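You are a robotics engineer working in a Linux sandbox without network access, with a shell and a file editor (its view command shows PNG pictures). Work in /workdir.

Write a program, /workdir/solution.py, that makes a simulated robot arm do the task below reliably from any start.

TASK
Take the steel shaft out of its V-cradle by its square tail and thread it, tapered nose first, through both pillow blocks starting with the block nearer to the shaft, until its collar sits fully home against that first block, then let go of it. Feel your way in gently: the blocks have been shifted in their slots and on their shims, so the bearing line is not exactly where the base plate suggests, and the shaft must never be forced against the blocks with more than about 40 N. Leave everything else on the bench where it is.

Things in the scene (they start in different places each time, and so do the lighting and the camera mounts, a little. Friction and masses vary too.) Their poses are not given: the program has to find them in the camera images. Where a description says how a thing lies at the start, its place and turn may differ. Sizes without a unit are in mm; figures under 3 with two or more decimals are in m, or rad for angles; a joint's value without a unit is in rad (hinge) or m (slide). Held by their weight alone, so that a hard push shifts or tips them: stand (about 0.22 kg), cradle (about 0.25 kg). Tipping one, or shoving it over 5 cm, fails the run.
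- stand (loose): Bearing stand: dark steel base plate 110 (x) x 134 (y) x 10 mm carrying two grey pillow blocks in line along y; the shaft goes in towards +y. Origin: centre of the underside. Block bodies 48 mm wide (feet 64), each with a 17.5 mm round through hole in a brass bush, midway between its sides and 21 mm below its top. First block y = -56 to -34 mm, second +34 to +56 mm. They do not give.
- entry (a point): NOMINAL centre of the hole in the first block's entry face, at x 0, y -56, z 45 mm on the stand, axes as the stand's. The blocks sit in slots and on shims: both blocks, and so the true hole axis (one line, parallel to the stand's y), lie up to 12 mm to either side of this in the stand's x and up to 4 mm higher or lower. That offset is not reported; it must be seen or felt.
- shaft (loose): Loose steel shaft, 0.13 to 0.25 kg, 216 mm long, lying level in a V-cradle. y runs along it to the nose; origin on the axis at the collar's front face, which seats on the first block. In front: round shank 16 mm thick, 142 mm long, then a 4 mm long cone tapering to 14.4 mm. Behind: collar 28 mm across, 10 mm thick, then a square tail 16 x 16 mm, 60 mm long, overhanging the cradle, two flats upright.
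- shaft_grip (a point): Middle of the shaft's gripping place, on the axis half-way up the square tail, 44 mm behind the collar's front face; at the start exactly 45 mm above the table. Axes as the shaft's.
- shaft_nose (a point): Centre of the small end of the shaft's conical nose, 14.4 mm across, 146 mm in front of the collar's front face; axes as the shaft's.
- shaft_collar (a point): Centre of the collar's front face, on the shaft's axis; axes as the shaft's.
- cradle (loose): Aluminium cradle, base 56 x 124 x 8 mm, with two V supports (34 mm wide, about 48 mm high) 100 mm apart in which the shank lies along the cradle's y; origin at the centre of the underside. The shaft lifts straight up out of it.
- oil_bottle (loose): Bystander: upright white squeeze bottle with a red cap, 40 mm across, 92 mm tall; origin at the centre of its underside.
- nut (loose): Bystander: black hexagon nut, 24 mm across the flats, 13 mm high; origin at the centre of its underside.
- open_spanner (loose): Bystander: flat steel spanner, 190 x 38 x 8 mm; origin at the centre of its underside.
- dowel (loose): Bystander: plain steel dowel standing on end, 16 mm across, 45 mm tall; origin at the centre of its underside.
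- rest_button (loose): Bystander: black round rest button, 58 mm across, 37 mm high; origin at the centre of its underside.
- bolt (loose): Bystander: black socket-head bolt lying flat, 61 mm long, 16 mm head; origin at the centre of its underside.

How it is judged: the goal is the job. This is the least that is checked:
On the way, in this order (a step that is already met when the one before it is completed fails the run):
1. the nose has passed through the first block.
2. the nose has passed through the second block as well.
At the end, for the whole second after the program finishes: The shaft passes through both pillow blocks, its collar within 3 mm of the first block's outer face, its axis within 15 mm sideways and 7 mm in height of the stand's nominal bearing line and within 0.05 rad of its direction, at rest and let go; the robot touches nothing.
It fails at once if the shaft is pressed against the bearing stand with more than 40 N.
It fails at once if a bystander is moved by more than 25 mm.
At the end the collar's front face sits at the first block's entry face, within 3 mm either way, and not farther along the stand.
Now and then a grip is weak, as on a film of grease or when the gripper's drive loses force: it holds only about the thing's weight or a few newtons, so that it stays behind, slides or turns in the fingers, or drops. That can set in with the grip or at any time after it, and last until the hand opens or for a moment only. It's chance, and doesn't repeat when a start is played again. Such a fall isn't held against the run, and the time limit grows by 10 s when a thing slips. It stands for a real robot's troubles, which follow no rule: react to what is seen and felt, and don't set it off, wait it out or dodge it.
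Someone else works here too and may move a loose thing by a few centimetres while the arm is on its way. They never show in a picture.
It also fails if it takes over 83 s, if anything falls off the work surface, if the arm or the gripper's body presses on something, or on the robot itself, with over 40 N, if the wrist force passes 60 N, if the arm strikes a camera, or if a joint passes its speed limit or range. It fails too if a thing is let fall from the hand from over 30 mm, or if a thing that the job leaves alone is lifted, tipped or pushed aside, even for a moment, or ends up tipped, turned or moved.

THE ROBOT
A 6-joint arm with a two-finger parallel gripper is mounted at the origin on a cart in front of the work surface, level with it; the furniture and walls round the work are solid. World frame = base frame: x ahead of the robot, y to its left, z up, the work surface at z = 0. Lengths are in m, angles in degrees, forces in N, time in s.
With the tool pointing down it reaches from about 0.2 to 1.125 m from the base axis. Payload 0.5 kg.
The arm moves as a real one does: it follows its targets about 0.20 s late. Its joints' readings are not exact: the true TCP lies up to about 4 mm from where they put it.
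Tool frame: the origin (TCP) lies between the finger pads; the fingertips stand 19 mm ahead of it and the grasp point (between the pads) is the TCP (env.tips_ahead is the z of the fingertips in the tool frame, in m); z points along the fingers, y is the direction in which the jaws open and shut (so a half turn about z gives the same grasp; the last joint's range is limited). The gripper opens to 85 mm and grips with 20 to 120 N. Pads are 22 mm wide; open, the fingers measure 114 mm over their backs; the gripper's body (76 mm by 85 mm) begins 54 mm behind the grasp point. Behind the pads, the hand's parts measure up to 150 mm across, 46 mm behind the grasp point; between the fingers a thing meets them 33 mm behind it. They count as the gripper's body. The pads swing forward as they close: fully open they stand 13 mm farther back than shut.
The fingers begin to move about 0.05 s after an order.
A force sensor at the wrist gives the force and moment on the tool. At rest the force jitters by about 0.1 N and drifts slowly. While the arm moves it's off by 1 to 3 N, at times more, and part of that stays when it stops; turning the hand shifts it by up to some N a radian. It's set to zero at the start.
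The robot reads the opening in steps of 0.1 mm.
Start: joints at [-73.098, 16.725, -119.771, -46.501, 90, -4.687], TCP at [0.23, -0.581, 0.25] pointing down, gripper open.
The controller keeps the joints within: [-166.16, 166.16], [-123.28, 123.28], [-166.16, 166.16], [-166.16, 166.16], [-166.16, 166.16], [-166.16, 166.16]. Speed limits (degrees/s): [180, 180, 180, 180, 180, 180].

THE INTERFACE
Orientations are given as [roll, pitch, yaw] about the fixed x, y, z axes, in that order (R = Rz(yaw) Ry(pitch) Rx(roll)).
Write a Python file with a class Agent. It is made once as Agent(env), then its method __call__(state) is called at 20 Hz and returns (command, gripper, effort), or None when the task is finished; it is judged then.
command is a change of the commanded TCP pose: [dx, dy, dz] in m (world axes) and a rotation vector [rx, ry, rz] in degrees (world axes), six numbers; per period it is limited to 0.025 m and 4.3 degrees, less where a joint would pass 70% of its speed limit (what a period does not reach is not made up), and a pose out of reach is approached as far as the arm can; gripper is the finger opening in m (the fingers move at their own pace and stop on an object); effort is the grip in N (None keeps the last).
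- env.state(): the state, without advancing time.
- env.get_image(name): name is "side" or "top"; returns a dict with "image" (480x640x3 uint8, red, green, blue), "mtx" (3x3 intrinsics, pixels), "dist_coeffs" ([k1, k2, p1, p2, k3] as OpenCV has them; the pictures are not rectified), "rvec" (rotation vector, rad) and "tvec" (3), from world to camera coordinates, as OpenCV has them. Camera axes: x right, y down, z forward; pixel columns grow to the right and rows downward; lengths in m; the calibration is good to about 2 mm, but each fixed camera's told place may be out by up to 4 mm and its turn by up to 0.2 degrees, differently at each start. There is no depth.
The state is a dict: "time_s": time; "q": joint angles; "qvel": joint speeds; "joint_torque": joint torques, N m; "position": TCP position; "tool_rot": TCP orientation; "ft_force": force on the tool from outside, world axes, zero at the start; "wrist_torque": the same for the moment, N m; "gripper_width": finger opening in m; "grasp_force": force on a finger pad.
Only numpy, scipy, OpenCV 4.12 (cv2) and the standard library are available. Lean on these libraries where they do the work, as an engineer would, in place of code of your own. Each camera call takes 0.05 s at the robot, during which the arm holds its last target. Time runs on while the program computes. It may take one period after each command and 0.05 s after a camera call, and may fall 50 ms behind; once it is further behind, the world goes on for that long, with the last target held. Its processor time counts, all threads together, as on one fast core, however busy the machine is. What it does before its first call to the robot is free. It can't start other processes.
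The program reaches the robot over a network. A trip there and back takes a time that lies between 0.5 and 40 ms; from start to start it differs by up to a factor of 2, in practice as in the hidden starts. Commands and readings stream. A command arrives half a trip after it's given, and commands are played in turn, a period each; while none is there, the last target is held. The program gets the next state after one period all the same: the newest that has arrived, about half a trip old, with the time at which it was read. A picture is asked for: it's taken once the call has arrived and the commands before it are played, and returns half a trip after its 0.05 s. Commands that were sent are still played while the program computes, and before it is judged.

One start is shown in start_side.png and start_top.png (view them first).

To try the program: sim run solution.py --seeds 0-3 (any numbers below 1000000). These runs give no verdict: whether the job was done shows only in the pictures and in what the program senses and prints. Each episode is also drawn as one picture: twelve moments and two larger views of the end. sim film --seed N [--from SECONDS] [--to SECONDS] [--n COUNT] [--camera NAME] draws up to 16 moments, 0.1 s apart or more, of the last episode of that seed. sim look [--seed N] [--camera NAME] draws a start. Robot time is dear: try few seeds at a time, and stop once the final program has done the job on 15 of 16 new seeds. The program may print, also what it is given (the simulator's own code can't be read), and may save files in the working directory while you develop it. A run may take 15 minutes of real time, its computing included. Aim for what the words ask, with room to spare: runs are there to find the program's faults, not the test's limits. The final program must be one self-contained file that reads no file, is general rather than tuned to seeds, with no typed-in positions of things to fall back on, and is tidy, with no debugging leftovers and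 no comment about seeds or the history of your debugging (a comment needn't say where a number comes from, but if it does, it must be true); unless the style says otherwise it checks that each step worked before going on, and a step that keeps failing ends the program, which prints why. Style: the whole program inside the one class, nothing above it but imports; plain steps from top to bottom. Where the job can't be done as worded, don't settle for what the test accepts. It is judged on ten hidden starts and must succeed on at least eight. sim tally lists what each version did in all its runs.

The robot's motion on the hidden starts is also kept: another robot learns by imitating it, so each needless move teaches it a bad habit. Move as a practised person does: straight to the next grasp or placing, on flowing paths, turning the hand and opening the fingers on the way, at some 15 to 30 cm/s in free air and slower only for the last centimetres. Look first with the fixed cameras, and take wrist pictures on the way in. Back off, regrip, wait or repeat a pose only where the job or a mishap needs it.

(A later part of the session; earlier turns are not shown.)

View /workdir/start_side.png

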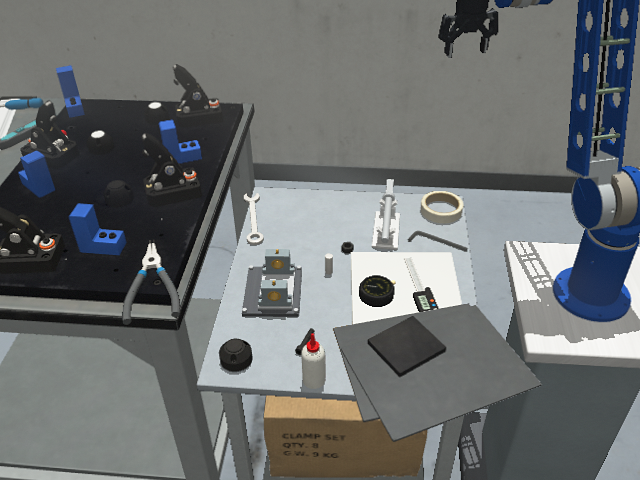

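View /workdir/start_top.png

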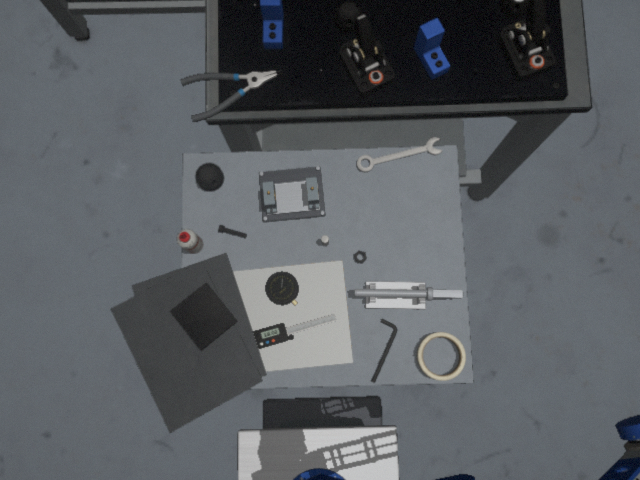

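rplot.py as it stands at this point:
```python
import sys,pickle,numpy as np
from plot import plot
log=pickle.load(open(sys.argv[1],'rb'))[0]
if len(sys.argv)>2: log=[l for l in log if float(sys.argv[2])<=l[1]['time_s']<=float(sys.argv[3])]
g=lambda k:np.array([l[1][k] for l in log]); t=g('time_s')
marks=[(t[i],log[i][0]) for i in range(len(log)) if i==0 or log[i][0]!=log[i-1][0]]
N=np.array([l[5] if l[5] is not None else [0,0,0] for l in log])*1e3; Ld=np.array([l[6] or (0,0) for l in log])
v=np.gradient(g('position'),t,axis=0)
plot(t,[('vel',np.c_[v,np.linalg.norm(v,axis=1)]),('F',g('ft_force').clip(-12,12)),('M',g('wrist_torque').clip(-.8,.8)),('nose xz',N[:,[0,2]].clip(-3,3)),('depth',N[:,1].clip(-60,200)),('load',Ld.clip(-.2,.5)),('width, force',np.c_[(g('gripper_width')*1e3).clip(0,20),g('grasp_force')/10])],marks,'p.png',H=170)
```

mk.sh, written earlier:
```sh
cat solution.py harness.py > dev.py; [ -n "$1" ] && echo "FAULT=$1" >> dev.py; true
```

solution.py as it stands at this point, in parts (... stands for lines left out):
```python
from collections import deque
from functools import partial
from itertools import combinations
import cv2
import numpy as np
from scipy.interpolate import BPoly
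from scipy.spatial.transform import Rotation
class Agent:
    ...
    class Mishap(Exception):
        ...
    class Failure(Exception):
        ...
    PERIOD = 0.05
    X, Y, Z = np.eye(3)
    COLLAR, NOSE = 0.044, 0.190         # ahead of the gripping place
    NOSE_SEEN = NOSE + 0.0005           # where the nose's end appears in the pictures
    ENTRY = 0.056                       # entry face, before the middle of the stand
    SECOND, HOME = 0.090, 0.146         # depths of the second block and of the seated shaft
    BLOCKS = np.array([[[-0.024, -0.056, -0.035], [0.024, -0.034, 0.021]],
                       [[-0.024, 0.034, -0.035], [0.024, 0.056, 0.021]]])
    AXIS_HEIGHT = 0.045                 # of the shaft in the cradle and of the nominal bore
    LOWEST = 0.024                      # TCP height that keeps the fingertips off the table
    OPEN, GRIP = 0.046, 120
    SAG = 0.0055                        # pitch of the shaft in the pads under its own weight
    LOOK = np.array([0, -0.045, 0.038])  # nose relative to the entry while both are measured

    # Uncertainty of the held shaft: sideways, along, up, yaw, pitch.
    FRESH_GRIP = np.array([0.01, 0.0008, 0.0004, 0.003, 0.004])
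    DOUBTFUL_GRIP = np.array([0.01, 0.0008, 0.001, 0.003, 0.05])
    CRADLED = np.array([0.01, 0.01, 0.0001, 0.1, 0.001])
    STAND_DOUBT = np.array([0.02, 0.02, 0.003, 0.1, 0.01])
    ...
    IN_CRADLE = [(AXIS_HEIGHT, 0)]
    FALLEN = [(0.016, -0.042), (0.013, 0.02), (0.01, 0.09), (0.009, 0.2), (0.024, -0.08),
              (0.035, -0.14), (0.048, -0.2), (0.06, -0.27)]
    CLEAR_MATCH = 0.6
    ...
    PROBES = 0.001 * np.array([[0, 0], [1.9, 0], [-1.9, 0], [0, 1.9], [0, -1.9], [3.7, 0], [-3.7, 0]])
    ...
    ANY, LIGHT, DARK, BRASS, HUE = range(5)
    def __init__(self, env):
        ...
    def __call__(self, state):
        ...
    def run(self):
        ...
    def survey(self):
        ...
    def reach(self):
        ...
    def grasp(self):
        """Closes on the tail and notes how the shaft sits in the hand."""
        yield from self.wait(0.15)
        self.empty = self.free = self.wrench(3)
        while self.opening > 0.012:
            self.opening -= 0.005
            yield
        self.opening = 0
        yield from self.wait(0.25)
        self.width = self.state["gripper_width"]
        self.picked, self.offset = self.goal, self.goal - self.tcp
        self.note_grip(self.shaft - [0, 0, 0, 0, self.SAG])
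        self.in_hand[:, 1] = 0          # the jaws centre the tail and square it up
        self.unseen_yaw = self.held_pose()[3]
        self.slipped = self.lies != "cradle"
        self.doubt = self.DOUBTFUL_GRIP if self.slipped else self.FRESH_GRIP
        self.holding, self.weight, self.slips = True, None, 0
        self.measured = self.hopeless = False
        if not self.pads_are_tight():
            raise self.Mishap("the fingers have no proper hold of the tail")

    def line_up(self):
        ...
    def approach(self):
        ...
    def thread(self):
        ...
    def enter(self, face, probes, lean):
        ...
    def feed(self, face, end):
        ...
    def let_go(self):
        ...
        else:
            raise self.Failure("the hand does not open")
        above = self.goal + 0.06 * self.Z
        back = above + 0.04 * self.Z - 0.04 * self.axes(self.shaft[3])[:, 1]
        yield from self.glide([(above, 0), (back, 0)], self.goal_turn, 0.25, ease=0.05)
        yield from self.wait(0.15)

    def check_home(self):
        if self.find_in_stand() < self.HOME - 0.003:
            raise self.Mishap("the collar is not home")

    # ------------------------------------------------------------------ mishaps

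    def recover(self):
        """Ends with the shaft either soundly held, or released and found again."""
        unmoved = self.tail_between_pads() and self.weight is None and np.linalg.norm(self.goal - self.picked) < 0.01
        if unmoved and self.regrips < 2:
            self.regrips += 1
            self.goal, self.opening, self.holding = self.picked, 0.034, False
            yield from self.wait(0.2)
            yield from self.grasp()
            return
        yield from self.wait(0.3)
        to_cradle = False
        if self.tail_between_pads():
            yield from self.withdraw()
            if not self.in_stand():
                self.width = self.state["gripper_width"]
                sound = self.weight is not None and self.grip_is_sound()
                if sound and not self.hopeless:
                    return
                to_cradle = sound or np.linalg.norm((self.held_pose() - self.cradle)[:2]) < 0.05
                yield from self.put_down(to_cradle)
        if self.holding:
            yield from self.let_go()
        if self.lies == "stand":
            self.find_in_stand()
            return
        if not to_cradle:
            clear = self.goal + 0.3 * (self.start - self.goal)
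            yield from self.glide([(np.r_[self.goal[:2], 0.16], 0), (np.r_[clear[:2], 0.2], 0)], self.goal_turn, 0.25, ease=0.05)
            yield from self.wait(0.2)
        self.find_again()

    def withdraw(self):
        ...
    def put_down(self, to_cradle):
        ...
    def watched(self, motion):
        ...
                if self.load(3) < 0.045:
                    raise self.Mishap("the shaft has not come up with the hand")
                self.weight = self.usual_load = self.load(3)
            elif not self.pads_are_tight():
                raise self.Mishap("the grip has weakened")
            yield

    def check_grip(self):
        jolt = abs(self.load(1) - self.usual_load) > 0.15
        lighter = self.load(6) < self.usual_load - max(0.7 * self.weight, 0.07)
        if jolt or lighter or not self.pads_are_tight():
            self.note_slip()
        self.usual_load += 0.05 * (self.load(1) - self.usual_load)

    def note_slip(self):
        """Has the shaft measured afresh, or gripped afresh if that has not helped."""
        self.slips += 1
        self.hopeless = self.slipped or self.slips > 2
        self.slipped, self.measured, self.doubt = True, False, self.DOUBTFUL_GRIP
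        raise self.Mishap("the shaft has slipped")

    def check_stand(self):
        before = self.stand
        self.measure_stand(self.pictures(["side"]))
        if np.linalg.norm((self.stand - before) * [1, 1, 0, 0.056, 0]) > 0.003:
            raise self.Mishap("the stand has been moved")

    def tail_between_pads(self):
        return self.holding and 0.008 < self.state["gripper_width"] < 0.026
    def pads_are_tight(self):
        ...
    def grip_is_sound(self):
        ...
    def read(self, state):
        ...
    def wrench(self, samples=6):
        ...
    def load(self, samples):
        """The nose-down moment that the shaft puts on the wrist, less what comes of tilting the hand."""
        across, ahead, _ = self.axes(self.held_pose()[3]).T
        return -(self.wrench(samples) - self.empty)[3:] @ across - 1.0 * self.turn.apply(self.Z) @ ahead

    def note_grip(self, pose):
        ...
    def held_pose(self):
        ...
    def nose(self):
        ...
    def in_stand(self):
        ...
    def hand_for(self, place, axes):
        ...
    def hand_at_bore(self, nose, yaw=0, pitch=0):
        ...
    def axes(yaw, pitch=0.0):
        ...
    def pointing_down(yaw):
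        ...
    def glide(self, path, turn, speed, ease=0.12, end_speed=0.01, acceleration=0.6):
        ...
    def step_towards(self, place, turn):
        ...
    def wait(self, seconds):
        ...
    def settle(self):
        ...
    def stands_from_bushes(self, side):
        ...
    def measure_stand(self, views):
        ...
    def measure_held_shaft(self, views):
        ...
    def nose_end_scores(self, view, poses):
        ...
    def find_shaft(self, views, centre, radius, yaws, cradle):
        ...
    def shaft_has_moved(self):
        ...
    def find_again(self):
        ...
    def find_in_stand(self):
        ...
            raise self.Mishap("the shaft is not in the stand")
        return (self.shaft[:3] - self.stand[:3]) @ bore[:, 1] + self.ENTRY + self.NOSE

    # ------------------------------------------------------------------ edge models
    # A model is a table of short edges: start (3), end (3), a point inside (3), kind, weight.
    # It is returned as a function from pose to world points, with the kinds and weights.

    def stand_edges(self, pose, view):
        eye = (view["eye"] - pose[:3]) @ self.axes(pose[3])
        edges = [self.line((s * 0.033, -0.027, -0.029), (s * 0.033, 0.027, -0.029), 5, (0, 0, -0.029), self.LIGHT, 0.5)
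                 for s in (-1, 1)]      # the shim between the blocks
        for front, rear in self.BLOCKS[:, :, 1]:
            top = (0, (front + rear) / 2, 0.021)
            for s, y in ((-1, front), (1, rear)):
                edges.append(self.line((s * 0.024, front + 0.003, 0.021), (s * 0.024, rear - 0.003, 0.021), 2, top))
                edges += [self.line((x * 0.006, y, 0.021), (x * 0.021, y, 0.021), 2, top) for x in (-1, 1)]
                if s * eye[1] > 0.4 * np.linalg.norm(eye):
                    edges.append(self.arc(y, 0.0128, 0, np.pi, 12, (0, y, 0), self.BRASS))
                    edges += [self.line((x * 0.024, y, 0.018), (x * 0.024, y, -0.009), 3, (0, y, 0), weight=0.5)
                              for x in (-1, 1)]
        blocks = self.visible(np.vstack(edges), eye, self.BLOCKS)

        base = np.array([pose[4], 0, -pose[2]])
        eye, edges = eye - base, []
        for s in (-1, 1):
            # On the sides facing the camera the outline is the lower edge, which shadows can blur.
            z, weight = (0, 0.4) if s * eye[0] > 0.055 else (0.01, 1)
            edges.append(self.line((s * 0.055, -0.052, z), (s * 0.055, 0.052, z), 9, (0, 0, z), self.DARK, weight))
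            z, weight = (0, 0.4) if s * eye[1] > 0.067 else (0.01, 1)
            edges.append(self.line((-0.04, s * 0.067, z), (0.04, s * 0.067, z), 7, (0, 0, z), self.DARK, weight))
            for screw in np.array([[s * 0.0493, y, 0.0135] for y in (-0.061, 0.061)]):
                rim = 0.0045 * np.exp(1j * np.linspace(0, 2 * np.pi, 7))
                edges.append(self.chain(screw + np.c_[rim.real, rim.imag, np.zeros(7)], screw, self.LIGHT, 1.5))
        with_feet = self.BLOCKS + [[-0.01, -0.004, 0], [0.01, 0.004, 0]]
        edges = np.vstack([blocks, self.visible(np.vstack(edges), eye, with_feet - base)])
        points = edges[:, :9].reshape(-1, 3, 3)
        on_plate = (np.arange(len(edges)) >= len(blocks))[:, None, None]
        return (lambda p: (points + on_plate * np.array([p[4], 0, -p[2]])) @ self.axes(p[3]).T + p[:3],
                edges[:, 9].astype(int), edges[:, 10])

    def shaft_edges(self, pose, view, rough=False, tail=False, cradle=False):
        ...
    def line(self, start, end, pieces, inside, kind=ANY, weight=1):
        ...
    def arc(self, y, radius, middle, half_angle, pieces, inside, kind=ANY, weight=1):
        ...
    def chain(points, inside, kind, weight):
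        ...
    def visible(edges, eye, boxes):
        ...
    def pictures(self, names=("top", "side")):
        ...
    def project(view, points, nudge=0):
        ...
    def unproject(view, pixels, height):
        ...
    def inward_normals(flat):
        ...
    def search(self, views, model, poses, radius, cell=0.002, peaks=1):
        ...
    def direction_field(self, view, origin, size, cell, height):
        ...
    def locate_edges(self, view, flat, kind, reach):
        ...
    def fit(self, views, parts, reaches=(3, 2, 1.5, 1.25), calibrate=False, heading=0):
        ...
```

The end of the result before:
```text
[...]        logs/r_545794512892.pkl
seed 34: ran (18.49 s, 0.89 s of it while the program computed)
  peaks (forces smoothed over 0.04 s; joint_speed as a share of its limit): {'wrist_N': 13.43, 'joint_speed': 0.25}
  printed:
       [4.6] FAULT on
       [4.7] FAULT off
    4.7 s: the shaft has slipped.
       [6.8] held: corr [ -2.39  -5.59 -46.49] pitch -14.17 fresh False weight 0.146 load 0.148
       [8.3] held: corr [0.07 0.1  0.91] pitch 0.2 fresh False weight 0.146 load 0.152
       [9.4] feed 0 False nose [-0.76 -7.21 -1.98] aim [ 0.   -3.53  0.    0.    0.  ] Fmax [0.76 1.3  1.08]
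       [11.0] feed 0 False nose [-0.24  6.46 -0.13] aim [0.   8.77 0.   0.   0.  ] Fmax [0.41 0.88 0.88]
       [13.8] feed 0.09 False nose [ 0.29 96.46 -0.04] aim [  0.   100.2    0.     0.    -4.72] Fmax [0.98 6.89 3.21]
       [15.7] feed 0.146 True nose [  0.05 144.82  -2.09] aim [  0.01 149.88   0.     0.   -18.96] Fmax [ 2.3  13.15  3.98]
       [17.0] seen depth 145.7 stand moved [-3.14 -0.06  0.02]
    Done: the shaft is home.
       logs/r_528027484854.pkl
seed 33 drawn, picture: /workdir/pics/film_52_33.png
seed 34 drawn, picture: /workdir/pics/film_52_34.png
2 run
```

```bash
cd /workdir && bash mk.sh "dict(when=lambda s,st:s.weight and st['position'][2]>.088,width=.0215,grease=False,**{'for':.4})"; sim run dev.py --seeds 35; bash mk.sh "dict(when=lambda s,st:s.measured and s.nose()[1]>-.03,width=.0159,grease=False,**{'for':99})"; sim run dev.py --seeds 36
```

```text
seed 35: ran (29.11 s, 2.2 s of it while the program computed)
  peaks (forces smoothed over 0.04 s; joint_speed as a share of its limit): {'wrist_N': 9.98, 'joint_speed': 0.23}; upsets: ['stand was moved 22 mm at 5.8 s']
  printed:
    3.9 s: the grip has weakened.
       [5.6] FAULT on
    5.7 s: the shaft has slipped.
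       [6.0] FAULT off
       [10.5] found loose [ 620.97 -283.16   15.29   18.18   -2.03]
    15.3 s: the grip has weakened.
       [17.9] held: corr [-0.48 -0.21 -0.97] pitch -0.28 fresh False weight 0.085 load 0.094
       [19.5] held: corr [-0.3  -0.16  0.14] pitch 0.08 fresh False weight 0.085 load 0.11
       [20.6] feed 0 False nose [-1.09 -6.52 -4.12] aim [ 0.   -3.53  0.    0.    0.  ] Fmax [1.06 1.05 0.77]
       [21.9] feed 0 False nose [-0.09  6.37 -0.2 ] aim [0.   8.77 0.   0.   0.  ] Fmax [0.61 1.3  0.67]
       [24.5] feed 0.09 False nose [-0.12 96.63 -0.24] aim [ 0. 99.  0.  0.  0.] Fmax [1.52 2.21 1.  ]
       [26.3] feed 0.146 True nose [  0.22 146.46  -0.72] aim [  0.   150.09   0.     0.     0.25] Fmax [1.7  8.69 3.04]
       [27.6] seen depth 145.3 stand moved [  3.4  -21.89  -0.04]
    Done: the shaft is home.
       logs/r_592387432418.pkl
seed 35 drawn, picture: /workdir/pics/film_53_35.png
1 run
seed 36: ran (30.71 s, 1.97 s of it while the program computed)
  peaks (forces smoothed over 0.04 s; joint_speed as a share of its limit): {'wrist_N': 10.45, 'joint_speed': 0.21}
  printed:
    3.9 s: the grip has weakened.
       [7.1] held: corr [-1.37  0.03 -0.32] pitch -0.07 fresh True weight 0.119 load 0.138
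       [7.8] FAULT on
    7.9 s: the shaft has slipped.
       [10.1] FAULT off
       [12.8] found loose [ 642.1  -159.55   15.77   -0.85   -2.04]
       [19.2] held: corr [ 0.14 -0.09 -1.09] pitch -0.28 fresh False weight 0.153 load 0.14
       [20.4] held: corr [-0.43  0.15  0.37] pitch 0.12 fresh False weight 0.153 load 0.133
       [21.6] feed 0 False nose [-0.48 -7.33 -1.04] aim [ 0.   -3.53  0.    0.    0.  ] Fmax [0.83 1.04 1.58]
       [23.4] feed 0 False nose [-0.27  6.03 -0.65] aim [0.   8.77 0.   0.   0.  ] Fmax [0.93 1.38 0.77]
       [26.0] feed 0.09 False nose [-0.2  96.56 -0.15] aim [ 0. 99.  0.  0.  0.] Fmax [1.28 1.01 0.96]
       [27.9] feed 0.146 True nose [  0.3  146.79  -0.61] aim [  1.37 151.32   0.     0.     0.  ] Fmax [ 5.45 10.37  1.62]
       [29.2] seen depth 146.7 stand moved [-0.21  0.06 -0.05]
    Done: the shaft is home.
       logs/r_630335402350.pkl
seed 36 drawn, picture: /workdir/pics/film_54_36.png
1 run
```

View /workdir/pics/film_54_36.png

```bash
cd /workdir && sim tally | tail -9; python3 rplot.py logs/r_630335402350.pkl 0 9
```

View /workdir/p.png

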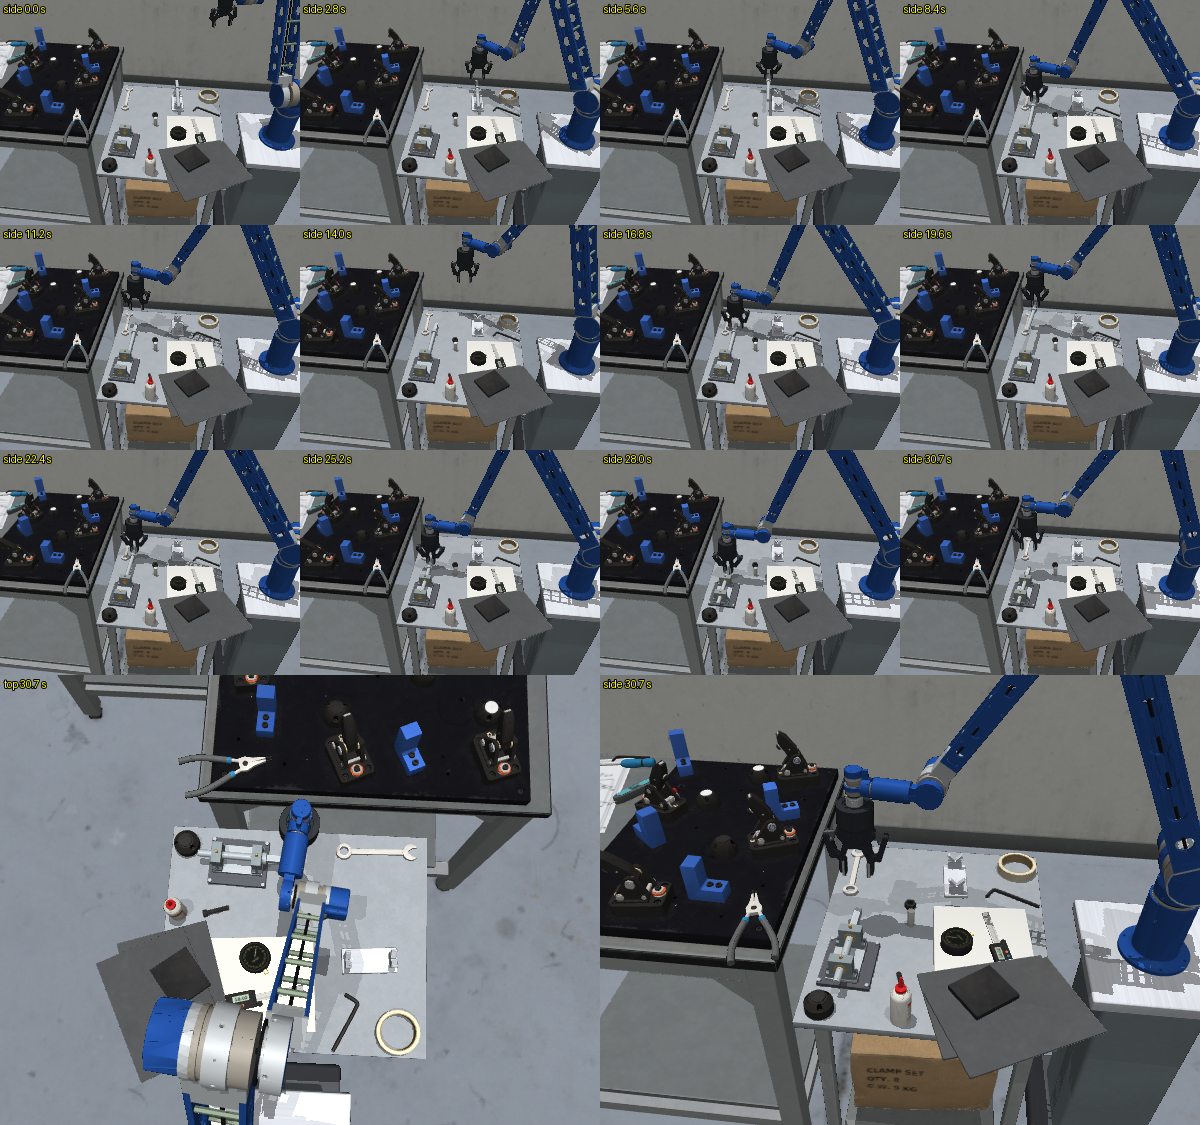

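```text
version 12, dev.py: 2 runs, on seeds 25-26; peak wrist force 10 N, highest fall 3 mm, largest shift of a thing to be left alone 64 mm
version 13, dev.py: 1 runs, on seeds 31; peak wrist force 21 N, highest fall 0 mm, largest shift of a thing to be left alone 5 mm
version 14, dev.py: 1 runs, on seeds 31; peak wrist force 8 N, highest fall 0 mm, largest shift of a thing to be left alone 5 mm
version 15, dev.py: 2 runs, on seeds 31-32; peak wrist force 16 N, highest fall 1 mm, largest shift of a thing to be left alone 5 mm
version 16, dev.py: 2 runs, on seeds 32-33; peak wrist force 17 N, highest fall 0 mm, largest shift of a thing to be left alone 5 mm
version 17, dev.py: 2 runs, on seeds 33-34; peak wrist force 18 N, highest fall 0 mm, largest shift of a thing to be left alone 5 mm
version 18, dev.py: 1 runs, on seeds 35; peak wrist force 10 N, highest fall 62 mm, largest shift of a thing to be left alone 5 mm
version 19, dev.py: 1 runs, on seeds 36; peak wrist force 10 N, highest fall 1 mm, largest shift of a thing to be left alone 5 mm
The program as it stands hasn't run.
```

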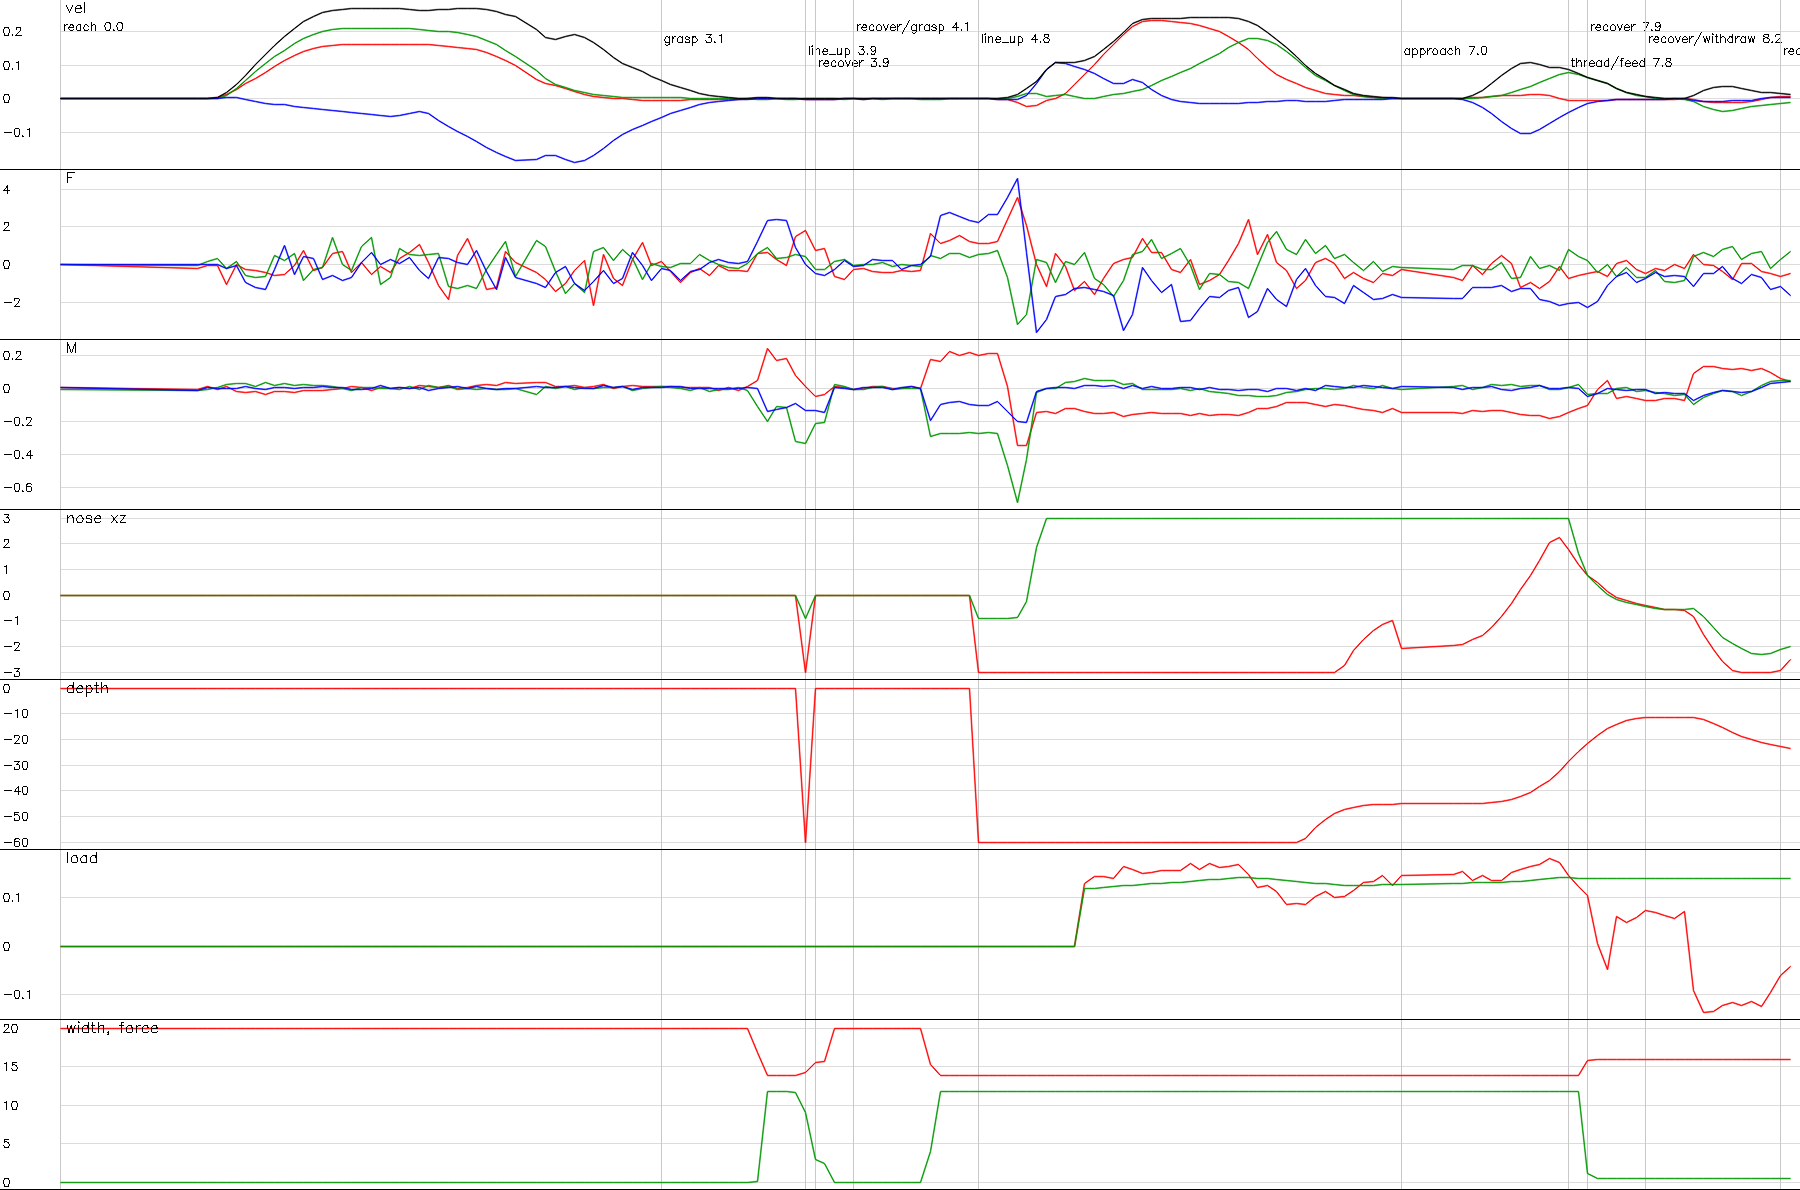

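```bash
cd /workdir && python3 - <<'E'
s=open('solution.py').read()
def rep(a,b,n=1):
    global s
    assert s.count(a)==n,(a,s.count(a))
    s=s.replace(a,b)
rep("""    SAG = 0.0055 ""","""    HAND_MOMENT = 1.0                   # N m that the wrist reads per radian of the hand's tilt
    SAG = 0.0055 """)
rep("""        return -(self.wrench(samples) - self.empty)[3:] @ across - 1.0 * self.turn.apply(self.Z) @ ahead
""","""        moment = (self.empty - self.wrench(samples))[3:] @ across
        return moment - self.HAND_MOMENT * self.turn.apply(self.Z) @ ahead
""")
rep("""        self.slipped = self.lies != "cradle"
""","""        self.slipped = self.lies != "cradle"    # either way, its pitch in the hand is unknown
""")
rep("""            yield from self.glide([(np.r_[self.goal[:2], 0.16], 0), (np.r_[clear[:2], 0.2], 0)], self.goal_turn, 0.25, ease=0.05)
""","""            path = [(np.r_[self.goal[:2], 0.16], 0), (np.r_[clear[:2], 0.2], 0)]
            yield from self.glide(path, self.goal_turn, 0.25, ease=0.05)
""")
rep("""        if not to_cradle:
            clear""","""        if not to_cradle:               # the hand hides the shaft from the top camera
            clear""")
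rep("""    def check_home(self):
""","""    def check_home(self):
        \"\"\"Makes sure with the cameras that the released shaft is seated.\"\"\"
""")
rep("""    def check_grip(self):
""","""    def check_grip(self):
        \"\"\"A shaft that turns in the pads jolts the wrist, or rests its nose on something.\"\"\"
""")
rep("""    def check_stand(self):
""","""    def check_stand(self):
        \"\"\"Measures the stand again in case it has been moved.\"\"\"
""")
rep("""    def stand_edges(self, pose, view):
""","""    def stand_edges(self, pose, view):
        \"\"\"The blocks with their bushes, and the plate with its corner screws.\"\"\"
""")
open('solution.py','w').write(s)
E
awk 'length>120{print FILENAME":"NR": "length}' solution.py; python3 -m pyflakes solution.py 2>&1 | head; for n in $(grep -oP '(?<=def )\w+' solution.py) $(grep -oP '^    \K[A-Z_]+(?= =|,)' solution.py); do c=$(grep -cw $n solution.py); [ $c -lt 2 ] && echo unused $n; done; sed -n 1,62p solution.py; sed -n 220,450p solution.py
```

```text
solution.py:577: 122
solution.py:744: 123
unused __init__
unused __call__
unused X
from collections import deque
from functools import partial
from itertools import combinations

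import cv2
import numpy as np
from scipy.interpolate import BPoly
from scipy.spatial.transform import Rotation


class Agent:
    """Takes the shaft from its cradle and threads it through both pillow blocks.

    The steps are generators: each `yield` is one control period. Units are m, rad, N.
    A stand pose is (x, y, z of the middle of the bore line, yaw, sideways offset of the plate).
    A shaft pose is (x, y, z of the gripping place, yaw, pitch).
    "Depth" is how far the nose is past the first block's entry face.
    """

    class Mishap(Exception):
        """A step did not work, but the job may still be saved."""

    class Failure(Exception):
        """The job cannot go on."""

    PERIOD = 0.05
    X, Y, Z = np.eye(3)

    COLLAR, NOSE = 0.044, 0.190         # ahead of the gripping place
    NOSE_SEEN = NOSE + 0.0005           # where the nose's end appears in the pictures
    ENTRY = 0.056                       # entry face, before the middle of the stand
    SECOND, HOME = 0.090, 0.146         # depths of the second block and of the seated shaft
    BLOCKS = np.array([[[-0.024, -0.056, -0.035], [0.024, -0.034, 0.021]],
                       [[-0.024, 0.034, -0.035], [0.024, 0.056, 0.021]]])
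    AXIS_HEIGHT = 0.045                 # of the shaft in the cradle and of the nominal bore
    LOWEST = 0.024                      # TCP height that keeps the fingertips off the table
    OPEN, GRIP = 0.046, 120
    HAND_MOMENT = 1.0                   # N m that the wrist reads per radian of the hand's tilt
    SAG = 0.0055                        # pitch of the shaft in the pads under its own weight
    LOOK = np.array([0, -0.045, 0.038])  # nose relative to the entry while both are measured

    # Uncertainty of the held shaft: sideways, along, up, yaw, pitch.
    FRESH_GRIP = np.array([0.01, 0.0008, 0.0004, 0.003, 0.004])
    DOUBTFUL_GRIP = np.array([0.01, 0.0008, 0.001, 0.003, 0.05])
    CRADLED = np.array([0.01, 0.01, 0.0001, 0.1, 0.001])
    STAND_DOUBT = np.array([0.02, 0.02, 0.003, 0.1, 0.01])

    # How a shaft that is not held may lie: (height of the gripping place, pitch).
    IN_CRADLE = [(AXIS_HEIGHT, 0)]
    FALLEN = [(0.016, -0.042), (0.013, 0.02), (0.01, 0.09), (0.009, 0.2), (0.024, -0.08),
              (0.035, -0.14), (0.048, -0.2), (0.06, -0.27)]
    CLEAR_MATCH = 0.6

    # Where the nose tries next when it meets a face instead of the hole:
    # along the less certain of sideways and up, and along the other.
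    PROBES = 0.001 * np.array([[0, 0], [1.9, 0], [-1.9, 0], [0, 1.9], [0, -1.9], [3.7, 0], [-3.7, 0]])

    # Kinds of model edge: any contrast, lighter inside, darker inside, brass inside, change of hue.
    ANY, LIGHT, DARK, BRASS, HUE = range(5)

    def __init__(self, env):
        cv2.setNumThreads(1)
        """Feeds the shaft in through both blocks until the collar seats."""
        self.aim = np.array([0, max(self.nose()[1], -0.016), 0, 0, 0])
        self.free = self.wrench()
        if self.aim[1] < 0:
            yield from self.feed(0, -0.008)
            self.check_stand()
            yield from self.enter(0, self.PROBES, lean=0)
            self.check_stand()
        # The first block now holds the shank, so the nose can only swing about it.
        yield from self.enter(self.SECOND, self.PROBES[:3], lean=1 / (self.SECOND - 0.011))
        if not (yield from self.feed(self.HOME, self.HOME + 0.028)):
            self.hopeless = True
            raise self.Mishap("the collar does not seat")

    def enter(self, face, probes, lean):
        """Takes the nose into the hole in a block's face, trying the probes in turn."""
        centre = self.aim.copy()
        for sideways, up in probes if self.doubt is self.FRESH_GRIP else probes[:, ::-1]:
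            self.aim = centre + [sideways, 0, up, -lean * sideways, lean * up]
            if not (yield from self.feed(face, face + 0.006)):
                return
            print(f"{self.state['time_s']:.1f} s: the nose has met a block; feeling for the hole.")
            self.aim[1] = centre[1] = face - (0.014 if face else 0.004)
            place, turn = self.hand_at_bore(self.aim[:3], *self.aim[3:])
            yield from self.glide([(place, 1)], turn, 0.04)
            yield from self.wait(0.35)
            self.check_stand()
            if face == 0 and not self.grip_is_sound():
                self.note_slip()
        self.hopeless = True
        raise self.Mishap("the nose does not find the hole")

    def feed(self, face, end):
        """Advances the aim, slowly near `face`, until the nose is at depth `end` or is stopped.

        The aim is where the nose is wanted (sideways, depth, up) and the shaft's yaw and pitch
        to the bore. Returns whether the shaft was stopped at the face.
        """
        aim, level, speed, paused, resisted = self.aim, self.wrench(3), 0.03, 0, 0
        while self.nose()[1] < end:
            nose, bore = self.nose(), self.axes(self.stand[3])
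            beyond = nose[1] - face
            if not self.tail_between_pads():
                raise self.Mishap("the shaft has left the fingers")
            if nose[1] < -0.004:
                self.check_grip()
            if beyond < -0.003:
                level += (0.2 * (self.wrench(1) - level)).clip(-0.12, 0.12)     # too slow to hide a contact
                if face == 0:
                    self.free = level.copy()

            force = (self.wrench(2) - self.free)[:3] @ bore
            rise = (level - self.wrench(2))[:3] @ bore[:, 1]
            allowed = 9 if face < self.HOME and beyond > 0.002 else 4           # the cone rubs as it centres
            resisted = resisted + 1 if rise > allowed or np.linalg.norm(force) > 14 else 0
            if resisted > 5:
                if not self.in_stand() and abs(beyond) > 0.002:
                    self.note_slip()
                if beyond < -0.006:
                    self.hopeless = True
                    raise self.Mishap("the shaft binds")
                if beyond > 0.003:              # the tail has slid back between the pads
                    self.in_hand[0] -= beyond * self.in_hand[1]
                return True

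            # Give way to side forces. With a doubtful grip, a force up or down well inside
            # the stand means that the tail is not where it was thought to be; the nose is.
            sideways, _, up = (force - force.clip(-2, 2)).clip(-3, 3)
            aim[0] += 0.00004 * sideways
            if self.doubt is self.DOUBTFUL_GRIP and nose[1] > 0.025:
                aim[4] = np.clip(aim[4] - 0.0005 * up, -0.08, 0.08)
            else:
                aim[2] += 0.00004 * up
            wanted = np.clip((face - 0.002 - aim[1]) / 0.2, 0.013, 0.055 - 0.01 * np.hypot(sideways, up))

            # The joints stick for a moment when they reverse: steer against it, and do not
            # enter a block until the nose really is on the line and the shank is not strained.
            error = (aim[:3] - nose) * [1, 0, 1]
            off_line = face == 0 and np.linalg.norm(error) > 0.0006 + 0.00003 * paused
            strained = face == self.SECOND and np.hypot(sideways, up) > 0.3 + 0.04 * paused
            if (off_line or strained) and -0.004 - 0.004 * strained < aim[1] - face < 0.003:
                wanted, paused = 0, paused + 1
            speed = 0 if resisted else min(wanted, speed + 0.012)
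            aim[1] += speed * self.PERIOD
            self.step_towards(*self.hand_at_bore(aim[:3] + 0.6 * error.clip(-0.0015, 0.0015), *aim[3:]))
            yield
        return False

    def let_go(self):
        """Opens the hand and lifts it clear."""
        self.shaft = self.held_pose()
        self.lies = "stand" if self.in_stand() else "loose"
        self.holding, self.opening = False, self.OPEN
        for _ in range(20):
            yield
            if self.state["gripper_width"] > 0.03:
                break
        else:
            raise self.Failure("the hand does not open")
        above = self.goal + 0.06 * self.Z
        back = above + 0.04 * self.Z - 0.04 * self.axes(self.shaft[3])[:, 1]
        yield from self.glide([(above, 0), (back, 0)], self.goal_turn, 0.25, ease=0.05)
        yield from self.wait(0.15)

    def check_home(self):
        """Makes sure with the cameras that the released shaft is seated."""
        if self.find_in_stand() < self.HOME - 0.003:
            raise self.Mishap("the collar is not home")

    # ------------------------------------------------------------------ mishaps

    def recover(self):
        """Ends with the shaft either soundly held, or released and found again."""
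        unmoved = self.tail_between_pads() and self.weight is None and np.linalg.norm(self.goal - self.picked) < 0.01
        if unmoved and self.regrips < 2:
            self.regrips += 1
            self.goal, self.opening, self.holding = self.picked, 0.034, False
            yield from self.wait(0.2)
            yield from self.grasp()
            return
        yield from self.wait(0.3)
        to_cradle = False
        if self.tail_between_pads():
            yield from self.withdraw()
            if not self.in_stand():
                self.width = self.state["gripper_width"]
                sound = self.weight is not None and self.grip_is_sound()
                if sound and not self.hopeless:
                    return
                to_cradle = sound or np.linalg.norm((self.held_pose() - self.cradle)[:2]) < 0.05
                yield from self.put_down(to_cradle)
        if self.holding:
            yield from self.let_go()
        if self.lies == "stand":
            self.find_in_stand()
            return
        if not to_cradle:               # the hand hides the shaft from the top camera
            clear = self.goal + 0.3 * (self.start - self.goal)
            path = [(np.r_[self.goal[:2], 0.16], 0), (np.r_[clear[:2], 0.2], 0)]
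            yield from self.glide(path, self.goal_turn, 0.25, ease=0.05)
            yield from self.wait(0.2)
        self.find_again()

    def withdraw(self):
        """Draws the nose straight back from the stand, unless both blocks already carry the shaft."""
        ahead = self.axes(self.stand[3])[:, 1]
        if (self.free - self.wrench(3))[:3] @ ahead > 3 and np.linalg.norm(self.nose()) < 0.022:
            # The nose rests on the entry face, which tells how far it reaches from the hand.
            self.measure_stand(self.pictures(["side"]))
            self.in_hand[0] -= np.clip(self.nose()[1], -0.016, 0.016) * self.in_hand[1]
        nose = self.nose()
        if -0.012 < nose[1] < self.SECOND + 0.015 and np.hypot(*nose[::2]) < 0.06:
            yield from self.glide([(self.goal - (nose[1] + 0.025) * ahead, 0)], self.goal_turn, 0.06)
            yield from self.wait(0.3)

    def put_down(self, to_cradle):
        """Lowers the shaft into the cradle, or onto the table below the hand."""
        if to_cradle:
            place, turn = self.hand_for(self.cradle[:3], self.axes(self.cradle[3]))
            height = max(self.goal[2], place[2] + min(np.linalg.norm((place - self.goal)[:2]), 0.08))
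            path = [(np.r_[self.goal[:2], height], 0)] + [(np.r_[place[:2], height], 1)] * 2 + [(place, 1)]
        else:
            # The nose is on the table already: the hand moves back so as not to push it along.
            back = self.NOSE - np.sqrt(self.NOSE ** 2 - min(self.goal[2], 0.15) ** 2)
            place = np.r_[self.goal[:2] - back * self.axes(self.held_pose()[3])[:2, 1], self.LOWEST]
            turn = self.pointing_down(self.goal_turn.as_euler("xyz")[2])
            path = [(np.r_[place[:2], (self.goal[2] + place[2]) / 2], 1), (place, 1)]
        free = self.wrench()
        for _ in self.glide(path, turn, 0.2, ease=0.6):
            if self.goal[2] - place[2] < 0.04:
                self.effort = 60        # lets the tail turn in the pads once the nose is down
            if (self.wrench(2) - free)[2] > 9:
                self.goal = self.tcp + self.offset
                break
            yield
        yield from self.wait(0.25)

    def watched(self, motion):
        """Runs a motion with the shaft in the hand, and stops it if the shaft slips or strikes."""
        for _ in motion:
            if self.weight is not None:
                self.check_grip()
            elif self.tcp[2] - self.picked[2] > 0.025:
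                if self.load(3) < 0.045:
                    raise self.Mishap("the shaft has not come up with the hand")
                self.weight = self.usual_load = self.load(3)
            elif not self.pads_are_tight():
                raise self.Mishap("the grip has weakened")
            yield

    def check_grip(self):
        """A shaft that turns in the pads jolts the wrist, or rests its nose on something."""
        jolt = abs(self.load(1) - self.usual_load) > 0.15
        lighter = self.load(6) < self.usual_load - max(0.7 * self.weight, 0.07)
        if jolt or lighter or not self.pads_are_tight():
            self.note_slip()
        self.usual_load += 0.05 * (self.load(1) - self.usual_load)

    def note_slip(self):
        """Has the shaft measured afresh, or gripped afresh if that has not helped."""
        self.slips += 1
        self.hopeless = self.slipped or self.slips > 2
        self.slipped, self.measured, self.doubt = True, False, self.DOUBTFUL_GRIP
        raise self.Mishap("the shaft has slipped")

    def check_stand(self):
        """Measures the stand again in case it has been moved."""
        before = self.stand
        self.measure_stand(self.pictures(["side"]))
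        if np.linalg.norm((self.stand - before) * [1, 1, 0, 0.056, 0]) > 0.003:
            raise self.Mishap("the stand has been moved")

    def tail_between_pads(self):
        return self.holding and 0.008 < self.state["gripper_width"] < 0.026

    def pads_are_tight(self):
        width, force = self.state["gripper_width"], self.state["grasp_force"]
        return 0.008 < width < 0.0175 and abs(width - self.width) < 0.00025 and force > 0.7 * self.GRIP

    def grip_is_sound(self):
        return self.pads_are_tight() and self.load(4) > self.usual_load - max(0.3 * self.weight, 0.045)

    # ------------------------------------------------------------------ sensing and geometry

    def read(self, state):
        self.state = state
        self.tcp = np.array(state["position"])
        self.turn = Rotation.from_euler("xyz", state["tool_rot"], degrees=True)

    def wrench(self, samples=6):
        return np.mean(list(self.recent)[-samples:], axis=0)
```

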